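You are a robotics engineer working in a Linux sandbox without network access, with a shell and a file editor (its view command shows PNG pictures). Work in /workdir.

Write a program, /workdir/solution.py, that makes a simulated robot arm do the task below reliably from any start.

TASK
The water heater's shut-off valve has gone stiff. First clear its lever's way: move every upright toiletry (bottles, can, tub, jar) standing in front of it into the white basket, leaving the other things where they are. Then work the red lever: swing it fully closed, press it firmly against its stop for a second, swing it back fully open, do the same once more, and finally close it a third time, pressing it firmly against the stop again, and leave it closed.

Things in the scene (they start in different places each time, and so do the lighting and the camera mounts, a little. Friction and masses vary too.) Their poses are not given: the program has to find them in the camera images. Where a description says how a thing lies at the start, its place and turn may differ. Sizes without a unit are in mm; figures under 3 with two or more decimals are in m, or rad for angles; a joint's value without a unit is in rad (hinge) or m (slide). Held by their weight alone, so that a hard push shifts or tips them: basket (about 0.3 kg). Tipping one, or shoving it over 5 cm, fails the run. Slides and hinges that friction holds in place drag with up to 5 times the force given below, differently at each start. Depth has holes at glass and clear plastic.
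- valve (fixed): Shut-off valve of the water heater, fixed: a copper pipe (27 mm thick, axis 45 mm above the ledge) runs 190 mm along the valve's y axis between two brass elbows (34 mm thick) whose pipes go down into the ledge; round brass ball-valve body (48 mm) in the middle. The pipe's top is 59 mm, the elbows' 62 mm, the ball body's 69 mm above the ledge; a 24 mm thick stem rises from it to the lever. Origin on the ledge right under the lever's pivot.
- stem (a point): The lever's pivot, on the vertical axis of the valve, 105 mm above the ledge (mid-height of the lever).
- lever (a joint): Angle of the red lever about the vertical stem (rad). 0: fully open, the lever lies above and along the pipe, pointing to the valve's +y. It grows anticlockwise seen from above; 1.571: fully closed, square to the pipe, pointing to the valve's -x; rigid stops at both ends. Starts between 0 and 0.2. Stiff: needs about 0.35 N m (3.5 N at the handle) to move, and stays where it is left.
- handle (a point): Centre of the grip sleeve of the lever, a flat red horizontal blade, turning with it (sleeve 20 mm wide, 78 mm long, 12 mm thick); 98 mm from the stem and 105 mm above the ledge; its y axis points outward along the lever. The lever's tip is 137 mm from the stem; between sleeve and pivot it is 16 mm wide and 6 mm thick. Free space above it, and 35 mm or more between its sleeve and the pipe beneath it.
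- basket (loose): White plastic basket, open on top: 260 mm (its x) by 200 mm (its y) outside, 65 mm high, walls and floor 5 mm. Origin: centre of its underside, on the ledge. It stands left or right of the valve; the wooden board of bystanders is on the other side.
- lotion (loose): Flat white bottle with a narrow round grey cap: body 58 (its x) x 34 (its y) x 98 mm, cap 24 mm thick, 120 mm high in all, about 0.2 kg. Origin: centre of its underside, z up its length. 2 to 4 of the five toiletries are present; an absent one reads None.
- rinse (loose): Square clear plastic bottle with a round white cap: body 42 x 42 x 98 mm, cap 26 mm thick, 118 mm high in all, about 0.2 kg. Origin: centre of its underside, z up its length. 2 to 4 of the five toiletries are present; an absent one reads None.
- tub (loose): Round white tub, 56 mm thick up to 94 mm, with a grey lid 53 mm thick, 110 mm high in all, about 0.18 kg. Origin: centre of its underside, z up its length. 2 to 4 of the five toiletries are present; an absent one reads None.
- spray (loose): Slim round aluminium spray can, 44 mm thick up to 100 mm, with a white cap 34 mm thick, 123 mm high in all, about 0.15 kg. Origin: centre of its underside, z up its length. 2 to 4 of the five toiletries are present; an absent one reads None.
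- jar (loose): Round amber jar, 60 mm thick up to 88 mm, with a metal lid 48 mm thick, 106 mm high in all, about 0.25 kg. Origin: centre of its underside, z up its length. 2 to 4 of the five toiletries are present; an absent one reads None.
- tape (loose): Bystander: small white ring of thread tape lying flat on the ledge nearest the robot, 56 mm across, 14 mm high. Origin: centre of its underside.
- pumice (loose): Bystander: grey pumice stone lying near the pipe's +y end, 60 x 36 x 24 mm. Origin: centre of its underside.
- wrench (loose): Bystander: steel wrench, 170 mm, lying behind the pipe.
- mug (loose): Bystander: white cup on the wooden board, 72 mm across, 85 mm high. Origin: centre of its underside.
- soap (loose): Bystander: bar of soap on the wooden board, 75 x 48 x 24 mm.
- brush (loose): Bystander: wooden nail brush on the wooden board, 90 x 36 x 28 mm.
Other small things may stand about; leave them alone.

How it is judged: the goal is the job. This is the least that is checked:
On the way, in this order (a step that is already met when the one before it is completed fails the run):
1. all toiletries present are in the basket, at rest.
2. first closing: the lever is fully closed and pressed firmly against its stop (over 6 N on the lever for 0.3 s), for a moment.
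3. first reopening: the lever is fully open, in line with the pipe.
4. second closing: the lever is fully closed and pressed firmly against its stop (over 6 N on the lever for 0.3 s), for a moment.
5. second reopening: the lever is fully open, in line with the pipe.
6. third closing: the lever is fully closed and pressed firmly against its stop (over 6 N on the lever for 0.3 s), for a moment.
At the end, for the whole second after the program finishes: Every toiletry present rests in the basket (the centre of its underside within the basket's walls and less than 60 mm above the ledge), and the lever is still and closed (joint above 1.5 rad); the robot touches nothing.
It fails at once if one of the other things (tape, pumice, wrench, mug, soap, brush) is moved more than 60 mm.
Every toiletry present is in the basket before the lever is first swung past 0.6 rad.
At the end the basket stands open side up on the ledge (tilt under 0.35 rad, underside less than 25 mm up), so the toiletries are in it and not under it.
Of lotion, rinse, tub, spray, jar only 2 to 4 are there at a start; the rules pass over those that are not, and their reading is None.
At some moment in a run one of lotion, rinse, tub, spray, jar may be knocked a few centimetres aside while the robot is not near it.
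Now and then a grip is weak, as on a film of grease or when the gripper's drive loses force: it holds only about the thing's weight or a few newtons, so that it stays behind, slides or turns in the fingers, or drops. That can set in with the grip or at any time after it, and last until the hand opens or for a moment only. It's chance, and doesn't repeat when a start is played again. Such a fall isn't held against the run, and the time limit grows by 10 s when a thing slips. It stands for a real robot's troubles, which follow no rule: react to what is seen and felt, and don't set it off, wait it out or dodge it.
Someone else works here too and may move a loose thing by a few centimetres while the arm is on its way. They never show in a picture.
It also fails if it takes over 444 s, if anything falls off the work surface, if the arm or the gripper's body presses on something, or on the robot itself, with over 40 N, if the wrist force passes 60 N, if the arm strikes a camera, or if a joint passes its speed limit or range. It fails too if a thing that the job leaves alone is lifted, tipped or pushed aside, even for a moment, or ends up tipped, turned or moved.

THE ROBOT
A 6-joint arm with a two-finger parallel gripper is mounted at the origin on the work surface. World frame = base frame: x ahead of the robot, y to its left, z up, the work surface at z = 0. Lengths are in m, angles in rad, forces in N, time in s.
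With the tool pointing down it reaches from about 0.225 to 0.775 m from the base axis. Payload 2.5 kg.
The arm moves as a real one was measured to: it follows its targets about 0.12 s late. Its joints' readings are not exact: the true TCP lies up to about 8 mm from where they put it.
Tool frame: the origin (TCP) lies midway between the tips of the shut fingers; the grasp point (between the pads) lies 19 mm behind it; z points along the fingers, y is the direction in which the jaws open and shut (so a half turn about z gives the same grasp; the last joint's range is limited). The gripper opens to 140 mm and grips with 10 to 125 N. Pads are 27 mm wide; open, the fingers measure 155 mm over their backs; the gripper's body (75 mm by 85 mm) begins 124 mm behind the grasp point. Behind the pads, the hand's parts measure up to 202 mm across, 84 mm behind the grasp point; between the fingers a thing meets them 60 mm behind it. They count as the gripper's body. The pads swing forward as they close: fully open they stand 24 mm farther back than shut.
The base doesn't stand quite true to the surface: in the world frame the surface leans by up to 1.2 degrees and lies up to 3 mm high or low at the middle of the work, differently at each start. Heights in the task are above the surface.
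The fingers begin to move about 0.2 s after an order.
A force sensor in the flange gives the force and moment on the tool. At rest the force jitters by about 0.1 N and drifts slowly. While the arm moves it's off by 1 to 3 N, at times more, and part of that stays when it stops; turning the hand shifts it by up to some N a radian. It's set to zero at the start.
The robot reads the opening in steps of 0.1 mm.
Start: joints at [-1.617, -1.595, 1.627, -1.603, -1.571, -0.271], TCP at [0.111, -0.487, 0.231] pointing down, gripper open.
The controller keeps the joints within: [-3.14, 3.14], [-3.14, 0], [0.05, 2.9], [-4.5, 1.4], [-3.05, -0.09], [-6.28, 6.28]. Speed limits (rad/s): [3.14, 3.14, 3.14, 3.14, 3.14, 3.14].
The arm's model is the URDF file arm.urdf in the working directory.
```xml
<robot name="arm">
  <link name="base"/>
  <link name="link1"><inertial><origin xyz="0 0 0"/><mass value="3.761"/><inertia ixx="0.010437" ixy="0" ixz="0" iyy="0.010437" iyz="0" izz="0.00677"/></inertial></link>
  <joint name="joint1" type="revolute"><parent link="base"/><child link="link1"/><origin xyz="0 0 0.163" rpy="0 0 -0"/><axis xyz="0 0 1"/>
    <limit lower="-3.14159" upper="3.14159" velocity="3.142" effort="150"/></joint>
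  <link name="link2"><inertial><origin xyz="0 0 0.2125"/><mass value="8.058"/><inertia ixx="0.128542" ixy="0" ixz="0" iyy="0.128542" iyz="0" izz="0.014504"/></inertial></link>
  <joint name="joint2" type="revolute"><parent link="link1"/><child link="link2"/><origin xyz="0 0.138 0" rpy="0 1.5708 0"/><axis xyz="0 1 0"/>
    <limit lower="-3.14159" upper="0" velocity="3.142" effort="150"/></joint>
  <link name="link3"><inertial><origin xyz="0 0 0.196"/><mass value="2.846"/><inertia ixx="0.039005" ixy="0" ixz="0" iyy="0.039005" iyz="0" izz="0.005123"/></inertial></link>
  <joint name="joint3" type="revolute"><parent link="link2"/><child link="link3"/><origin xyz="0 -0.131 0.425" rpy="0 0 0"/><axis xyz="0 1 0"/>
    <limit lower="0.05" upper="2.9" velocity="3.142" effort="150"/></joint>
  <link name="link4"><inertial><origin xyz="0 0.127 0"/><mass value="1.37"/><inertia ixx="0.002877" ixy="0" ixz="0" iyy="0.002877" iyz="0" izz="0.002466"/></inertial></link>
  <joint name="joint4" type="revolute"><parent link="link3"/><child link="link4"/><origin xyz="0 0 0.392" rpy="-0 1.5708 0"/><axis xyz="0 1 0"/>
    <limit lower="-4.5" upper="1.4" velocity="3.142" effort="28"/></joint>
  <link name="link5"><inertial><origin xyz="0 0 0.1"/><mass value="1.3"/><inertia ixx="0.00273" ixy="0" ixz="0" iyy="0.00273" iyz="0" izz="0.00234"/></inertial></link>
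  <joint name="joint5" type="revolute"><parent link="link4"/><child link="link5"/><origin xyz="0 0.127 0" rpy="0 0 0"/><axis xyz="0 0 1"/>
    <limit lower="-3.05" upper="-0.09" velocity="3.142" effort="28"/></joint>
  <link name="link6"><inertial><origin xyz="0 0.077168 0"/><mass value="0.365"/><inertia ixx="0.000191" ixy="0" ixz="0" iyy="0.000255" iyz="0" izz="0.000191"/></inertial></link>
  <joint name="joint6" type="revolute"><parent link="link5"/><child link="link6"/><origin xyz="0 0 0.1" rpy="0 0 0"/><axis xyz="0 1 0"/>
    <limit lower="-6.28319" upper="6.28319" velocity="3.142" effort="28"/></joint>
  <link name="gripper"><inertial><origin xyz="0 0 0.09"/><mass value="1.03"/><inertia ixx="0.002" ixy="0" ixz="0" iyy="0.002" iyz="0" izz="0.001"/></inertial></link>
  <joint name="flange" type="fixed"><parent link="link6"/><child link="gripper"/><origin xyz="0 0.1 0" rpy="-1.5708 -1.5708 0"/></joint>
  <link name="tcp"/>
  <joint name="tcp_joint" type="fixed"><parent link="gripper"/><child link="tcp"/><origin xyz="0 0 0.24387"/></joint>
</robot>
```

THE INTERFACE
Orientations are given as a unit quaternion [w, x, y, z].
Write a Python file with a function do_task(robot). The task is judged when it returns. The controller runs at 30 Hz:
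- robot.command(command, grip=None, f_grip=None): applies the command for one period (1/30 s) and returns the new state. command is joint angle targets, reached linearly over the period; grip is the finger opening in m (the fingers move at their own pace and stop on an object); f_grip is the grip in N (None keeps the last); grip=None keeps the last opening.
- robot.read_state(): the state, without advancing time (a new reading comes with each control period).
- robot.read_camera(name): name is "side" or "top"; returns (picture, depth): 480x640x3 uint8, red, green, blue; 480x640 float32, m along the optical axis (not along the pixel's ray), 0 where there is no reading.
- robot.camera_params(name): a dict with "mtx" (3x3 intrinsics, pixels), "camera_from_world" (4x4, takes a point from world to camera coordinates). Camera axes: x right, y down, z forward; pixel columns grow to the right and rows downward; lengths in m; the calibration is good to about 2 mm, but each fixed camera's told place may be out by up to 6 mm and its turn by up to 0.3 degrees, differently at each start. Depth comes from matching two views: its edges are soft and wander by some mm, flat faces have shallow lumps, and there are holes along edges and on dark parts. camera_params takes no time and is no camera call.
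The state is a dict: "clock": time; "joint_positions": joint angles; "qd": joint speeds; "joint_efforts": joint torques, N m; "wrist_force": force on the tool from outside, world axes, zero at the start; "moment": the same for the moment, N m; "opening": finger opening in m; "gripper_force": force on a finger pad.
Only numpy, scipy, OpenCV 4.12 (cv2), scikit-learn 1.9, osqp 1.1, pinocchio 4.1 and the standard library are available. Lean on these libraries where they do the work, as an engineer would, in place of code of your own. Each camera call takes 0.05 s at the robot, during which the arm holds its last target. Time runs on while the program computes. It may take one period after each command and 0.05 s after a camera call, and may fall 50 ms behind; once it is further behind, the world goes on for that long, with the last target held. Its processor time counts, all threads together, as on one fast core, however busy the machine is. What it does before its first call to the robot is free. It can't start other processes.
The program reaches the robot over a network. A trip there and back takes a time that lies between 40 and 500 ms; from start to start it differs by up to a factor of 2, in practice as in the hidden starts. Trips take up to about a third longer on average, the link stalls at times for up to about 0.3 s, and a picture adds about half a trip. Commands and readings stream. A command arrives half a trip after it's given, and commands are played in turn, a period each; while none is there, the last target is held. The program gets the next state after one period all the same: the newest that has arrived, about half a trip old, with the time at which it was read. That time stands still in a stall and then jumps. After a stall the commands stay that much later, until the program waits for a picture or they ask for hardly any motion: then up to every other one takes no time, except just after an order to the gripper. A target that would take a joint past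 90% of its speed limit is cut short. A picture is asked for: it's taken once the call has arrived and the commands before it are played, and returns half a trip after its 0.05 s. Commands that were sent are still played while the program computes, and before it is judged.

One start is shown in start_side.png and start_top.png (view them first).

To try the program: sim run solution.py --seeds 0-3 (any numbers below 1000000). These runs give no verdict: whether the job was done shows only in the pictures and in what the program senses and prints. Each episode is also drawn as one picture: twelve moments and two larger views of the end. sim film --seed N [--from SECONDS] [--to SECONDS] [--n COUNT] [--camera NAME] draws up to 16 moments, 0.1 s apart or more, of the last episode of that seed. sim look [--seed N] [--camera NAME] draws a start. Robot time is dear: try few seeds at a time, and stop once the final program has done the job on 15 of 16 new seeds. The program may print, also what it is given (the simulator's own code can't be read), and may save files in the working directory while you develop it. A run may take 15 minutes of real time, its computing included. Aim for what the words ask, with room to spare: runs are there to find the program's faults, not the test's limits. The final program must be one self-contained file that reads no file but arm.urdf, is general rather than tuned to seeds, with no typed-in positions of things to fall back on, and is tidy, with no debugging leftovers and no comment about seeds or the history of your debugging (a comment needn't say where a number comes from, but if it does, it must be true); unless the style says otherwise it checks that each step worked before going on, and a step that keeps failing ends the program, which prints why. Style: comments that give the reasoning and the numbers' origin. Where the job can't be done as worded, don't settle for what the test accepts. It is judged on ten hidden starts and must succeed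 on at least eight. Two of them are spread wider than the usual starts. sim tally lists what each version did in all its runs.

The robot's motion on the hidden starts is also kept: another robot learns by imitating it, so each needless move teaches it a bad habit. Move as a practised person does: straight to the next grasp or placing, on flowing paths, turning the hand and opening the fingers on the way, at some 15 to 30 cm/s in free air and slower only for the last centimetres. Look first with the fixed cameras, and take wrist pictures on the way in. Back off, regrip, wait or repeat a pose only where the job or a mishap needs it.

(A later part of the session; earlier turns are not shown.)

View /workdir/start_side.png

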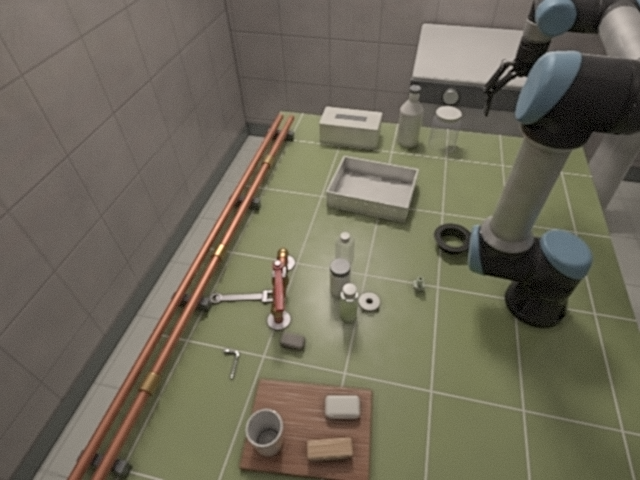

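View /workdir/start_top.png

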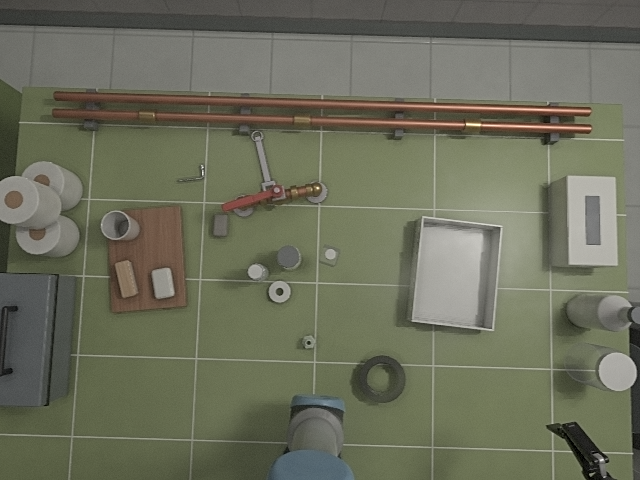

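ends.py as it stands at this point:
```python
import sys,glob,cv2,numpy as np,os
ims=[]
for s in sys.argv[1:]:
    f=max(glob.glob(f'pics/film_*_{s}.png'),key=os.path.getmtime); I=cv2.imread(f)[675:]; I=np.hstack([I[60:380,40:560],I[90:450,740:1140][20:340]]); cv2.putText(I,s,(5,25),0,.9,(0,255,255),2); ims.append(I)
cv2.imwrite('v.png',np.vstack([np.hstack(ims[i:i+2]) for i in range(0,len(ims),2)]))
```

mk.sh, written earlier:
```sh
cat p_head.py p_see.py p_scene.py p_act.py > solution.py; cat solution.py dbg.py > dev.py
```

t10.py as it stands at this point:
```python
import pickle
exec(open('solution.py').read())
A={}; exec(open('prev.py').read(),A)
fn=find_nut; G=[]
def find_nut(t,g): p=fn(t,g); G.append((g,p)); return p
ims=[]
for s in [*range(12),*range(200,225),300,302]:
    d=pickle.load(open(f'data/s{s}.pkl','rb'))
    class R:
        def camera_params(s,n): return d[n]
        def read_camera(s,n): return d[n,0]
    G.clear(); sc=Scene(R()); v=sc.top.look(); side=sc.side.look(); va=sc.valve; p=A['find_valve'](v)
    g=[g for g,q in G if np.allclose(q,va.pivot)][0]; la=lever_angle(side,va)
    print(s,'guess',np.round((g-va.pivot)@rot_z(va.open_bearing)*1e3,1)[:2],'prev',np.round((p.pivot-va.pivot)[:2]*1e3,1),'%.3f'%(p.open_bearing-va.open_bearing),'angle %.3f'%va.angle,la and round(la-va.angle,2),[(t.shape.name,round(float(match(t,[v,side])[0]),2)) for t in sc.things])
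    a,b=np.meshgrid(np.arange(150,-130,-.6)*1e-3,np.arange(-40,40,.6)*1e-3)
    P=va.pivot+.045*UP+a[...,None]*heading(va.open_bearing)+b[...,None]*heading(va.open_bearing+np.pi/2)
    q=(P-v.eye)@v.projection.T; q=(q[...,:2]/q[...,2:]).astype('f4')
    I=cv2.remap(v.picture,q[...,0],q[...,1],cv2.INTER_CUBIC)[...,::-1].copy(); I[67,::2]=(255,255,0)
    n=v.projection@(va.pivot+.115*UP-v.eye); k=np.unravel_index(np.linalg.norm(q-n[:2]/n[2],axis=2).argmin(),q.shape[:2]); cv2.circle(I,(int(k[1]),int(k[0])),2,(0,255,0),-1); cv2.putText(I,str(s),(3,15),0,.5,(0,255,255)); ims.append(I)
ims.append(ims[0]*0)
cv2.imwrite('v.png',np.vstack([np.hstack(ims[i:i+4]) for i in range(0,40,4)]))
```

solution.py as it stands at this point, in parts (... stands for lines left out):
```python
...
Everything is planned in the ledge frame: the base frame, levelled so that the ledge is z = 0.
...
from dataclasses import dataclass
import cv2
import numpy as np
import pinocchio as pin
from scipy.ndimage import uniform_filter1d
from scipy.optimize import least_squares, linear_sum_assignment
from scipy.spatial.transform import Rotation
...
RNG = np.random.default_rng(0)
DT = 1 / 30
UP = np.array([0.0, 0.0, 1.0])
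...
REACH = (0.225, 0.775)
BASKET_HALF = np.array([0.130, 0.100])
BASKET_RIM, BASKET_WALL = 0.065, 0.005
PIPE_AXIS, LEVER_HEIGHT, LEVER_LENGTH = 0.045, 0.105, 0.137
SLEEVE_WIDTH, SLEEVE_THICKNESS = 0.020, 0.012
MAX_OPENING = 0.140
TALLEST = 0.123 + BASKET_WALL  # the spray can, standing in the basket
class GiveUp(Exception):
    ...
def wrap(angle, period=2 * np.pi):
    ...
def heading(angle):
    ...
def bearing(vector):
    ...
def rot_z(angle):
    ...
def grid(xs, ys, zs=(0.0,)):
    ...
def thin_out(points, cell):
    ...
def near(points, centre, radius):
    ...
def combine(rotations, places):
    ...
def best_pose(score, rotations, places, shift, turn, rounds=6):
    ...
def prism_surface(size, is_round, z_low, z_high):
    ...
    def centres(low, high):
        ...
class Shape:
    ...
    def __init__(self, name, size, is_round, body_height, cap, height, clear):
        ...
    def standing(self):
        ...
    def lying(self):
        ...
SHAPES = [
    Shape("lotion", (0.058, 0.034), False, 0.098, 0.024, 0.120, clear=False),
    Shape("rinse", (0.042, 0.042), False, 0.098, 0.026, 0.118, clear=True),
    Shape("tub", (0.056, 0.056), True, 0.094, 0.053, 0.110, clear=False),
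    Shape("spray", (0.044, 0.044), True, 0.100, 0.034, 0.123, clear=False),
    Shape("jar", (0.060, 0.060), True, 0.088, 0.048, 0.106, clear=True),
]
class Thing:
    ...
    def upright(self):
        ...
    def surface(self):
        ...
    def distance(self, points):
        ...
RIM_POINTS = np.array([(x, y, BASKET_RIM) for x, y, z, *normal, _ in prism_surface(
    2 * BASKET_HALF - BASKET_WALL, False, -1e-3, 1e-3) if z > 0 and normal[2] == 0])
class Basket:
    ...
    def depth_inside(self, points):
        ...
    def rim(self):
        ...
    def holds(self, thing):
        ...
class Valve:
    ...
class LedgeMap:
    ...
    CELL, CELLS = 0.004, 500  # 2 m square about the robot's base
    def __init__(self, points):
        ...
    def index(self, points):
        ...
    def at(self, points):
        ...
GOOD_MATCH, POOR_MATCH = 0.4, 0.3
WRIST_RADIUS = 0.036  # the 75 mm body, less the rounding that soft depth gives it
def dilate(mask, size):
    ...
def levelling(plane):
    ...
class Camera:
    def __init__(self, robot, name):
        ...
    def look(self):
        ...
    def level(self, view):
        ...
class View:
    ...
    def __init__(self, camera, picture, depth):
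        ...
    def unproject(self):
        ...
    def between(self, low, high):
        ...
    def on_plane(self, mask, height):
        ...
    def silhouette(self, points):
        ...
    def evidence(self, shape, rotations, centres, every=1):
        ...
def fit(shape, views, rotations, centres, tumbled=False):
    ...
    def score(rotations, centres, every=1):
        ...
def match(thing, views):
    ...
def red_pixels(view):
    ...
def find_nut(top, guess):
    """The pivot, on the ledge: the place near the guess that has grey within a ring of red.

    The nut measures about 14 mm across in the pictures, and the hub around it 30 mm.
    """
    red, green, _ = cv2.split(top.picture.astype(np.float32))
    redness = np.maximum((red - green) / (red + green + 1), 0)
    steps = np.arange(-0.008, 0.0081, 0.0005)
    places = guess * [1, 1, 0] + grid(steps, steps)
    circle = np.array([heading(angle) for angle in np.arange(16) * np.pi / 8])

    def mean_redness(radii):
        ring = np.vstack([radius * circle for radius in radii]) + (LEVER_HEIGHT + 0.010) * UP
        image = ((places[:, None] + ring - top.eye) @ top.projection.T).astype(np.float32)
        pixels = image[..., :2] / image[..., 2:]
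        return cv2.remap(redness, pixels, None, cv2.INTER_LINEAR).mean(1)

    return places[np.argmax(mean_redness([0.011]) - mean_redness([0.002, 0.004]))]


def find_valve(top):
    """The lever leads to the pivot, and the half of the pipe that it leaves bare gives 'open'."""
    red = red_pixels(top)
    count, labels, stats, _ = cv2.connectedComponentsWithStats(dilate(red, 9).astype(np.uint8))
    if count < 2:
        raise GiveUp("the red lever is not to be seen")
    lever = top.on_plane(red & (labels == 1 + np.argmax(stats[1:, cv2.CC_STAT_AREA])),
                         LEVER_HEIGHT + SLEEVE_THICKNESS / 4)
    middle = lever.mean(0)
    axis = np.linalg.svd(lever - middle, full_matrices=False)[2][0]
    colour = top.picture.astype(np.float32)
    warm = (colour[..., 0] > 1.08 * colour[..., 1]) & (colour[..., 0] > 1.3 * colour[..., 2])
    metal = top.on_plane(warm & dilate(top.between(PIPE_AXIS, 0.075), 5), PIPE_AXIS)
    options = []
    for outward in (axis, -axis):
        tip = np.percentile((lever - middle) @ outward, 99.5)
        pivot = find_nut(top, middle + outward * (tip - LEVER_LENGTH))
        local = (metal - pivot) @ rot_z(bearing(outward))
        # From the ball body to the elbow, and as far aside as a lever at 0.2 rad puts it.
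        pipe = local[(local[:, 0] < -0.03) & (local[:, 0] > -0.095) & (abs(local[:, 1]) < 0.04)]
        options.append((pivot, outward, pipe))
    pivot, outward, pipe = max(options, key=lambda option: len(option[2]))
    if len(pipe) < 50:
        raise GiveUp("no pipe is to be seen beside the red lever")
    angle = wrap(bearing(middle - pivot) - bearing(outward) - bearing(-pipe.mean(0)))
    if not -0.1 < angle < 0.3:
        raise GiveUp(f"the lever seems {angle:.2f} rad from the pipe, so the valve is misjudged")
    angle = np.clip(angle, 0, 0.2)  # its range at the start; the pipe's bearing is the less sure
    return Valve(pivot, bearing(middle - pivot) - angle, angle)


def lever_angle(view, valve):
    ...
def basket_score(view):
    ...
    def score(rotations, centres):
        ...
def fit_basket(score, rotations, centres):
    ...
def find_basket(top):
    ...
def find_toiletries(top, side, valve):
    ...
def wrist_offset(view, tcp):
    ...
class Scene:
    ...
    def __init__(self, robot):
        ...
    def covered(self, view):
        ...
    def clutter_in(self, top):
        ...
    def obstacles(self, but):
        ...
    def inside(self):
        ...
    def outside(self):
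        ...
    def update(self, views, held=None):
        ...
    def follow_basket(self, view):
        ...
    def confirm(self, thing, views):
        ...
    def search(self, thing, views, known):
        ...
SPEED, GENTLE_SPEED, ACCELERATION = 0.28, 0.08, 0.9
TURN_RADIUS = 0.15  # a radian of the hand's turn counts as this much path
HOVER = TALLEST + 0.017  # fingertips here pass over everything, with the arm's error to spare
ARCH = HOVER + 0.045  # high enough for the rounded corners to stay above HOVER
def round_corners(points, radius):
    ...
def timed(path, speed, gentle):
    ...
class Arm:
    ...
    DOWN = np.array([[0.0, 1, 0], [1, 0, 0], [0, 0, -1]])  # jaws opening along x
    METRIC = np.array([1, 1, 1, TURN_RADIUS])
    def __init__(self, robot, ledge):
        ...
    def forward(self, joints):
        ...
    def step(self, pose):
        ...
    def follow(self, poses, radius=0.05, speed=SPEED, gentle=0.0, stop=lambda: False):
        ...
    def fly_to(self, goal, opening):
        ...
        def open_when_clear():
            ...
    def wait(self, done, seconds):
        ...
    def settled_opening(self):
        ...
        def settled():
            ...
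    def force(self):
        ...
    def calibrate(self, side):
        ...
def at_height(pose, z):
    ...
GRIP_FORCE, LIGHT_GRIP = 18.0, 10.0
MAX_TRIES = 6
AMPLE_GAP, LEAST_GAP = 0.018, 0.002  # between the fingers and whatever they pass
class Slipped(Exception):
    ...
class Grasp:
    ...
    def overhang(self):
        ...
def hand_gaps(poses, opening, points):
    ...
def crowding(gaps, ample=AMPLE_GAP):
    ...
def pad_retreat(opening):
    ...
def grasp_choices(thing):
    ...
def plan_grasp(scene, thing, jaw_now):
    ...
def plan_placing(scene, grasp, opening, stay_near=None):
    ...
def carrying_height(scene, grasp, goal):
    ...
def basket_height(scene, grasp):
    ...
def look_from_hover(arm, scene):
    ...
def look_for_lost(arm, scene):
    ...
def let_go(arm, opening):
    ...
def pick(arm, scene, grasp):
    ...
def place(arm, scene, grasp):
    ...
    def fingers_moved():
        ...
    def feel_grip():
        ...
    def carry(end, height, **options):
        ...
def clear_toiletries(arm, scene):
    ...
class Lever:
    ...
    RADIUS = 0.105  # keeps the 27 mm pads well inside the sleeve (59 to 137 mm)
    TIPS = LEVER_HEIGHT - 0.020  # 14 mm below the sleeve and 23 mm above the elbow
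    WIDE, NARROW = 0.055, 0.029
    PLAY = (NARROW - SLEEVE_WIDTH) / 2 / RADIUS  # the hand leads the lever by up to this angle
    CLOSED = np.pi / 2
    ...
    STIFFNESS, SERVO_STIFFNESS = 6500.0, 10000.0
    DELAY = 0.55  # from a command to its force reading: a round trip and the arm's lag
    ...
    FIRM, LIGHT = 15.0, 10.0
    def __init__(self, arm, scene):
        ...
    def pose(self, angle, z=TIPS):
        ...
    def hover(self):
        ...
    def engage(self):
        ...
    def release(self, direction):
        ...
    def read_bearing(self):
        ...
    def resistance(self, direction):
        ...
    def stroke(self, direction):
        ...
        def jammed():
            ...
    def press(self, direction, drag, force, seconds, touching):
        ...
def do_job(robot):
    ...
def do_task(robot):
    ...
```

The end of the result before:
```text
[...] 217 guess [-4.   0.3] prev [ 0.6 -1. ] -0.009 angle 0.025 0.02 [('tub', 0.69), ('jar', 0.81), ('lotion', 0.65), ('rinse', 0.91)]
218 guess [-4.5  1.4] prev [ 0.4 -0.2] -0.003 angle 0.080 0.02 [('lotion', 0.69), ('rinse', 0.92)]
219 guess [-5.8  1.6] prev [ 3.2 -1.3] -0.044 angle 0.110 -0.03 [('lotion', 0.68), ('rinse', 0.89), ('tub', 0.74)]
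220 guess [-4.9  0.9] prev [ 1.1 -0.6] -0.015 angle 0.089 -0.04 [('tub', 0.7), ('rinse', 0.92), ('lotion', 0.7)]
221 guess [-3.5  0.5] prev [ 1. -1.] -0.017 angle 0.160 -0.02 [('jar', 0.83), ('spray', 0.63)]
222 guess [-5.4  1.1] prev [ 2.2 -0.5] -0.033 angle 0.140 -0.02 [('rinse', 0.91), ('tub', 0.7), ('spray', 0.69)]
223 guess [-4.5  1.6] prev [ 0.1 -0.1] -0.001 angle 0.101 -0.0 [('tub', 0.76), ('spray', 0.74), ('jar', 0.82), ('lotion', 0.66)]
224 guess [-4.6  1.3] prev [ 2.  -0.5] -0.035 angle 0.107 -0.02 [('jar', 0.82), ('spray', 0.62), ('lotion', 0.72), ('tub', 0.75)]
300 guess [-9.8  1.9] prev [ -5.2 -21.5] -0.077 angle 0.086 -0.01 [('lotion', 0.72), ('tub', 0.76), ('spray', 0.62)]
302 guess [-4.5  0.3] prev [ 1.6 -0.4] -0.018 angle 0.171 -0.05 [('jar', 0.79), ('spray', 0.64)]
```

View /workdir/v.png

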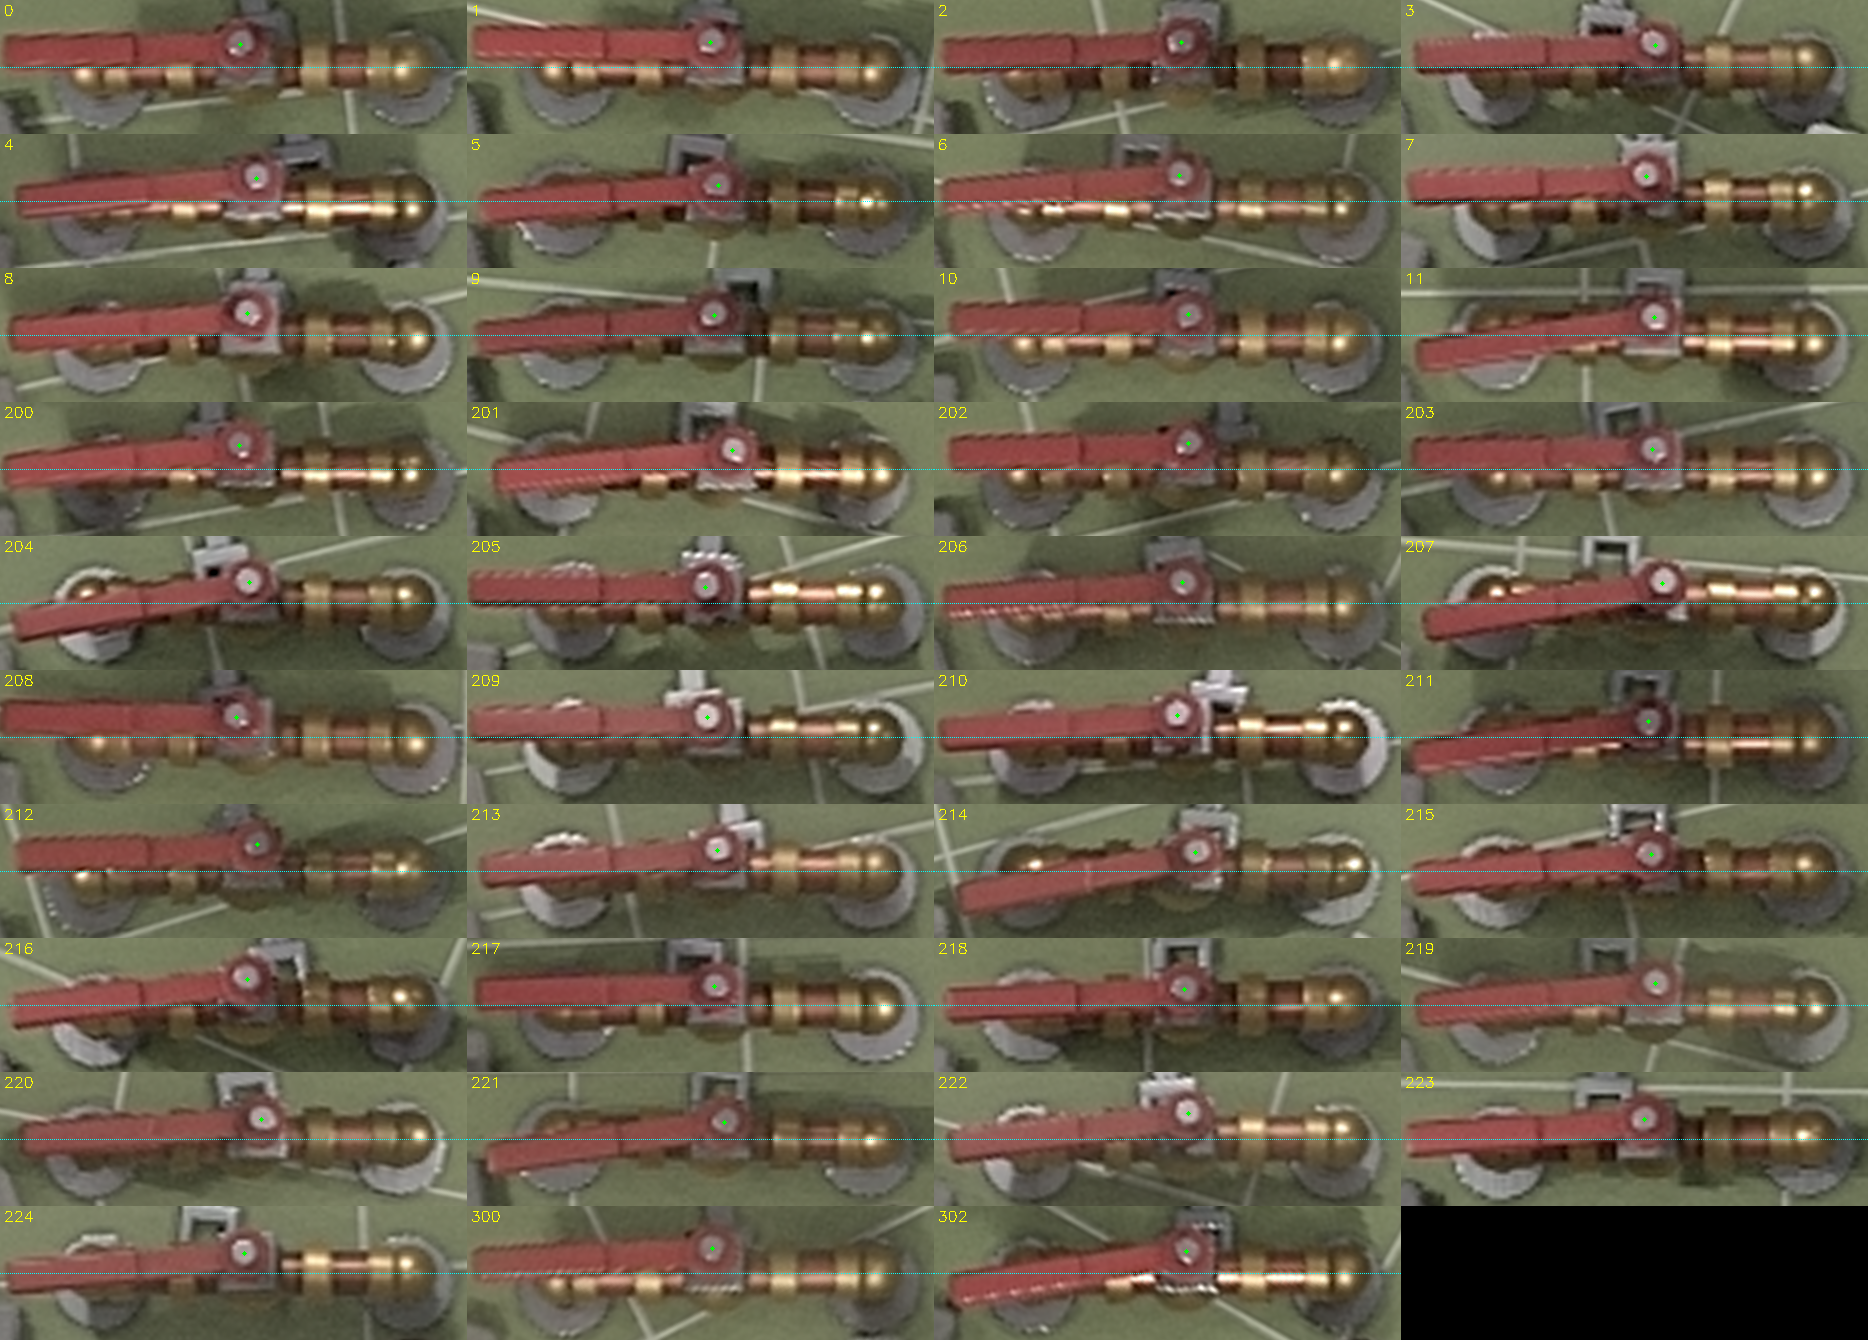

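```bash
cd /workdir; python t10.py | cut -d'[' -f3 > a.txt; python - <<'E'
s=open('solution.py').read()
def rep(a,b):
    global s
    assert s.count(a)==1,a
    s=s.replace(a,b)
rep("steps = np.arange(-0.008, 0.0081, 0.0005)","steps = np.arange(-0.012, 0.0121, 0.0005)")
rep("tip = np.percentile((lever - middle) @ outward, 99.5)\n","tip = np.percentile((lever - middle) @ outward, 99.5) + 0.005  # its blurred end isn't red\n")
open('solution.py','w').write(s)
E
python t10.py | cut -d'[' -f3 > b.txt; paste a.txt b.txt | awk '{print}' | head -40; python - <<'E'
import pickle
exec(open('solution.py').read())
bad=0
for s in [*range(12),*range(200,225),300,302]:
    d=pickle.load(open(f'data/s{s}.pkl','rb'))
    class R:
        def camera_params(s,n): return d[n]
        def read_camera(s,n): return d[n,0]
    sc=Scene(R()); C=near(sc.clutter,sc.valve.pivot,.4); L=(C-sc.valve.pivot)@rot_z(sc.valve.open_bearing)
    n=((L[:,2]>.097)&(L[:,1]>.05)&(L[:,2]<.14)&(abs(C[:,1])<.5)).sum()
    if n: print(s,n)
print('leftover check done')
E
```

```bash
cd /workdir; sh mk.sh; sim run dev.py --seeds 300 | grep -v -e pick -e plan_ -e wrist_off
```

```text
 0.7 -0.3] -0.011 angle 0.048 -0.01 	 0.7 -0.3] -0.012 angle 0.048 -0.01 
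 1.3 -0.4] -0.019 angle 0.000 0.0 	 1.4 -0.3] -0.017 angle 0.000 0.0 
0.3 0.6] -0.003 angle 0.073 0.01 	0.4 0.1] -0.005 angle 0.069 0.01 
0.6 1. ] -0.016 angle 0.061 -0.03 	0.8 1. ] -0.018 angle 0.056 -0.03 
 1.5 -0.9] -0.026 angle 0.099 0.0 	 1.8 -0.9] -0.031 angle 0.090 0.0 
-0.   0.2] -0.001 angle 0.099 0.0 	 0.1 -0.2] -0.001 angle 0.099 0.0 
 2.  -0.4] -0.029 angle 0.096 -0.04 	 1.9 -0.7] -0.026 angle 0.102 -0.05 
 0.6 -0.2] -0.011 angle 0.062 -0.03 	 0.7 -0.1] -0.012 angle 0.061 -0.03 
 0.6 -0.3] -0.011 angle 0.091 0.0 	 0.9 -0.3] -0.015 angle 0.082 0.01 
0.8 0.4] -0.013 angle 0.097 -0.0 	 0.7 -0. ] -0.012 angle 0.101 -0.01 
-0.2 -0.7] 0.000 angle 0.029 -0.0 	 0.2 -1. ] -0.006 angle 0.014 0.0 
 0.5 -0.1] -0.008 angle 0.162 0.01 	 0.2 -0.1] -0.003 angle 0.171 0.01 
 0.3 -0.6] -0.007 angle 0.117 0.02 	 0.  -1.1] -0.002 angle 0.128 0.01 
 0.8 -0.9] -0.009 angle 0.109 -0.05 	 0.5 -0.1] -0.008 angle 0.110 -0.05 
 0.8 -0.7] -0.014 angle 0.062 -0.02 	 0.7 -0.6] -0.013 angle 0.065 -0.02 
 0.6 -1.8] -0.016 angle 0.024 0.04 	 0.1 -1.7] -0.009 angle 0.040 0.04 
 1.6 -0.3] -0.034 angle 0.200 0.01 	 1.2 -0.7] -0.040 angle 0.200 0.0 
 0.6 -1.4] -0.016 angle 0.015 0.02 	 0.6 -1.2] -0.015 angle 0.017 0.02 
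 1.2 -0.2] -0.016 angle 0.090 -0.04 	1.3 0. ] -0.019 angle 0.083 -0.04 
 3.2 -0.9] -0.048 angle 0.188 -0.02 	 2.8 -0.7] -0.043 angle 0.198 -0.02 
 0.8 -0.6] -0.013 angle 0.000 0.01 	 0.9 -1.1] -0.011 angle 0.000 0.01 
 2.5 -1.2] -0.043 angle 0.040 -0.0 	 2.5 -1.1] -0.043 angle 0.040 -0.0 
 2.3 -0.7] -0.038 angle 0.096 0.02 	 2.1 -0.7] -0.034 angle 0.104 0.01 
 0.  -0.6] 0.000 angle 0.165 -0.03 	 0.3 -0.5] -0.004 angle 0.155 -0.02 
 2.  -2.6] -0.043 angle 0.056 -0.03 	 2.1 -2.9] -0.047 angle 0.050 -0.03 
 1.7 -0.9] -0.029 angle 0.098 0.03 	 2.  -0.8] -0.034 angle 0.089 0.03 
 1.6 -1.2] -0.029 angle 0.199 0.02 	 1.7 -1.1] -0.031 angle 0.194 0.02 
0.2 0. ] -0.004 angle 0.110 0.03 	-0.  -0.4] -0.003 angle 0.114 0.03 
0.7 0.7] -0.014 angle 0.148 -0.03 	0.6 0.8] -0.014 angle 0.148 -0.03 
 0.6 -1. ] -0.009 angle 0.025 0.02 	 1. -1.] -0.015 angle 0.012 0.02 
 0.4 -0.2] -0.003 angle 0.080 0.02 	 0.1 -0.2] 0.002 angle 0.091 0.01 
 3.2 -1.3] -0.044 angle 0.110 -0.03 	 3.4 -1.5] -0.047 angle 0.106 -0.03 
 1.1 -0.6] -0.015 angle 0.089 -0.04 	 1.3 -0.4] -0.019 angle 0.081 -0.03 
 1. -1.] -0.017 angle 0.160 -0.02 	 0.7 -1. ] -0.012 angle 0.170 -0.02 
 2.2 -0.5] -0.033 angle 0.140 -0.02 	 2.2 -0.6] -0.031 angle 0.143 -0.02 
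 0.1 -0.1] -0.001 angle 0.101 -0.0 	 0. -0.] -0.000 angle 0.103 -0.0 
 2.  -0.5] -0.035 angle 0.107 -0.02 	 1.7 -0.5] -0.030 angle 0.117 -0.02 
 -5.2 -21.5] -0.077 angle 0.086 -0.01 	 -5.2 -22.1] -0.080 angle 0.078 -0.0 
 1.6 -0.4] -0.018 angle 0.171 -0.05 	 1.8 -0.3] -0.021 angle 0.165 -0.05 
leftover check done
```

```text
seed 300: ran (59.56 s, 0.18 s of it while the program computed)
  peaks (forces smoothed over 0.04 s; joint_speed as a share of its limit): {'wrist_N': 34.66, 'joint_speed': 0.48}; upsets: ['basket was moved 15 mm at 8.0 s']
  printed:
    found: lotion, tub, spray
    9.0 basket moved side [-17  -4   0]
    the spray slipped out
    37.3 lever_angle (0.056, 0.078) (7ms)
    43.5 press (True, 1, 'drag 10.5 felt 15.3 pad 25.0', 'angle 1.661') (167ms)
    47.1 press (True, -1, 'drag 9.2 felt 10.8 pad 19.1', 'angle -0.032') (70ms)
    50.5 press (True, 1, 'drag 10.7 felt 13.8 pad 23.5', 'angle 1.661') (68ms)
    52.8 press (True, -1, 'drag 9.4 felt 8.9 pad 18.0', 'angle -0.020') (24ms)
    56.6 press (True, 1, 'drag 11.1 felt 15.1 pad 25.0', 'angle 1.662') (47ms)
    58.1 lever_angle (1.569, 0.078) (6ms)
    done: toiletries in the basket, valve closed three times and left closed (seen at 1.57 rad)
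    ID 269828
seed 300 drawn, picture: /workdir/pics/film_75_300.png
1 run
```

```bash
cd /workdir; sim run solution.py --seeds 400-403 | grep -v drawn; sim run solution.py --seeds 404-407 | grep -v drawn; python ends.py $(seq 400 407)
```

View /workdir/v.png

```text
seed 400: ran (41.23 s, 0.31 s of it while the program computed)
  peaks (forces smoothed over 0.04 s; joint_speed as a share of its limit): {'wrist_N': 22.97, 'joint_speed': 0.49}
  printed:
    found: lotion, spray
    done: toiletries in the basket, valve closed three times and left closed (seen at 1.58 rad)
seed 401: ran (63.28 s, 0.28 s of it while the program computed)
  peaks (forces smoothed over 0.04 s; joint_speed as a share of its limit): {'wrist_N': 32.2, 'joint_speed': 0.49}; upsets: ['basket was moved 19 mm at 8.4 s']
  printed:
    found: tub, jar, spray, lotion
    done: toiletries in the basket, valve closed three times and left closed (seen at 1.58 rad)
seed 402: ran (43.92 s, 0.16 s of it while the program computed)
  peaks (forces smoothed over 0.04 s; joint_speed as a share of its limit): {'wrist_N': 31.24, 'joint_speed': 0.49}; upsets: ['basket was moved 20 mm at 3.0 s']
  printed:
    found: rinse, tub
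    done: toiletries in the basket, valve closed three times and left closed (seen at 1.55 rad)
seed 403: ran (49.6 s, 0.17 s of it while the program computed)
  peaks (forces smoothed over 0.04 s; joint_speed as a share of its limit): {'wrist_N': 24.18, 'joint_speed': 0.5}; upsets: ['basket was moved 28 mm at 7.7 s', 'rinse knocked at 11.3 s']
  printed:
    found: tub, jar, rinse
    done: toiletries in the basket, valve closed three times and left closed (seen at 1.53 rad)
4 run
seed 404: ran (53.53 s, 0.28 s of it while the program computed)
  peaks (forces smoothed over 0.04 s; joint_speed as a share of its limit): {'wrist_N': 27.02, 'joint_speed': 0.49}; upsets: ['basket was moved 27 mm at 8.1 s']
  printed:
    found: tub, jar, lotion
    done: toiletries in the basket, valve closed three times and left closed (seen at 1.53 rad)
seed 405: ran (61.92 s, 0.28 s of it while the program computed)
  peaks (forces smoothed over 0.04 s; joint_speed as a share of its limit): {'wrist_N': 32.19, 'joint_speed': 0.51}; upsets: ['jar knocked at 57.2 s']
  printed:
    found: jar, tub, spray
    the tub slipped out
    the jar slipped out
    done: toiletries in the basket, valve closed three times and left closed (seen at 1.55 rad)
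seed 406: ran (67.02 s, 0.53 s of it while the program computed)
  peaks (forces smoothed over 0.04 s; joint_speed as a share of its limit): {'wrist_N': 49.47, 'joint_speed': 0.5}; upsets: ['jar knocked at 23.2 s']
  printed:
    found: jar, tub, spray, lotion
    done: toiletries in the basket, valve closed three times and left closed (seen at 1.58 rad)
seed 407: ran (45.08 s, 0.12 s of it while the program computed)
  peaks (forces smoothed over 0.04 s; joint_speed as a share of its limit): {'wrist_N': 20.38, 'joint_speed': 0.5}
  printed:
    found: tub, spray
    the spray slipped out
    done: toiletries in the basket, valve closed three times and left closed (seen at 1.56 rad)
4 run
```

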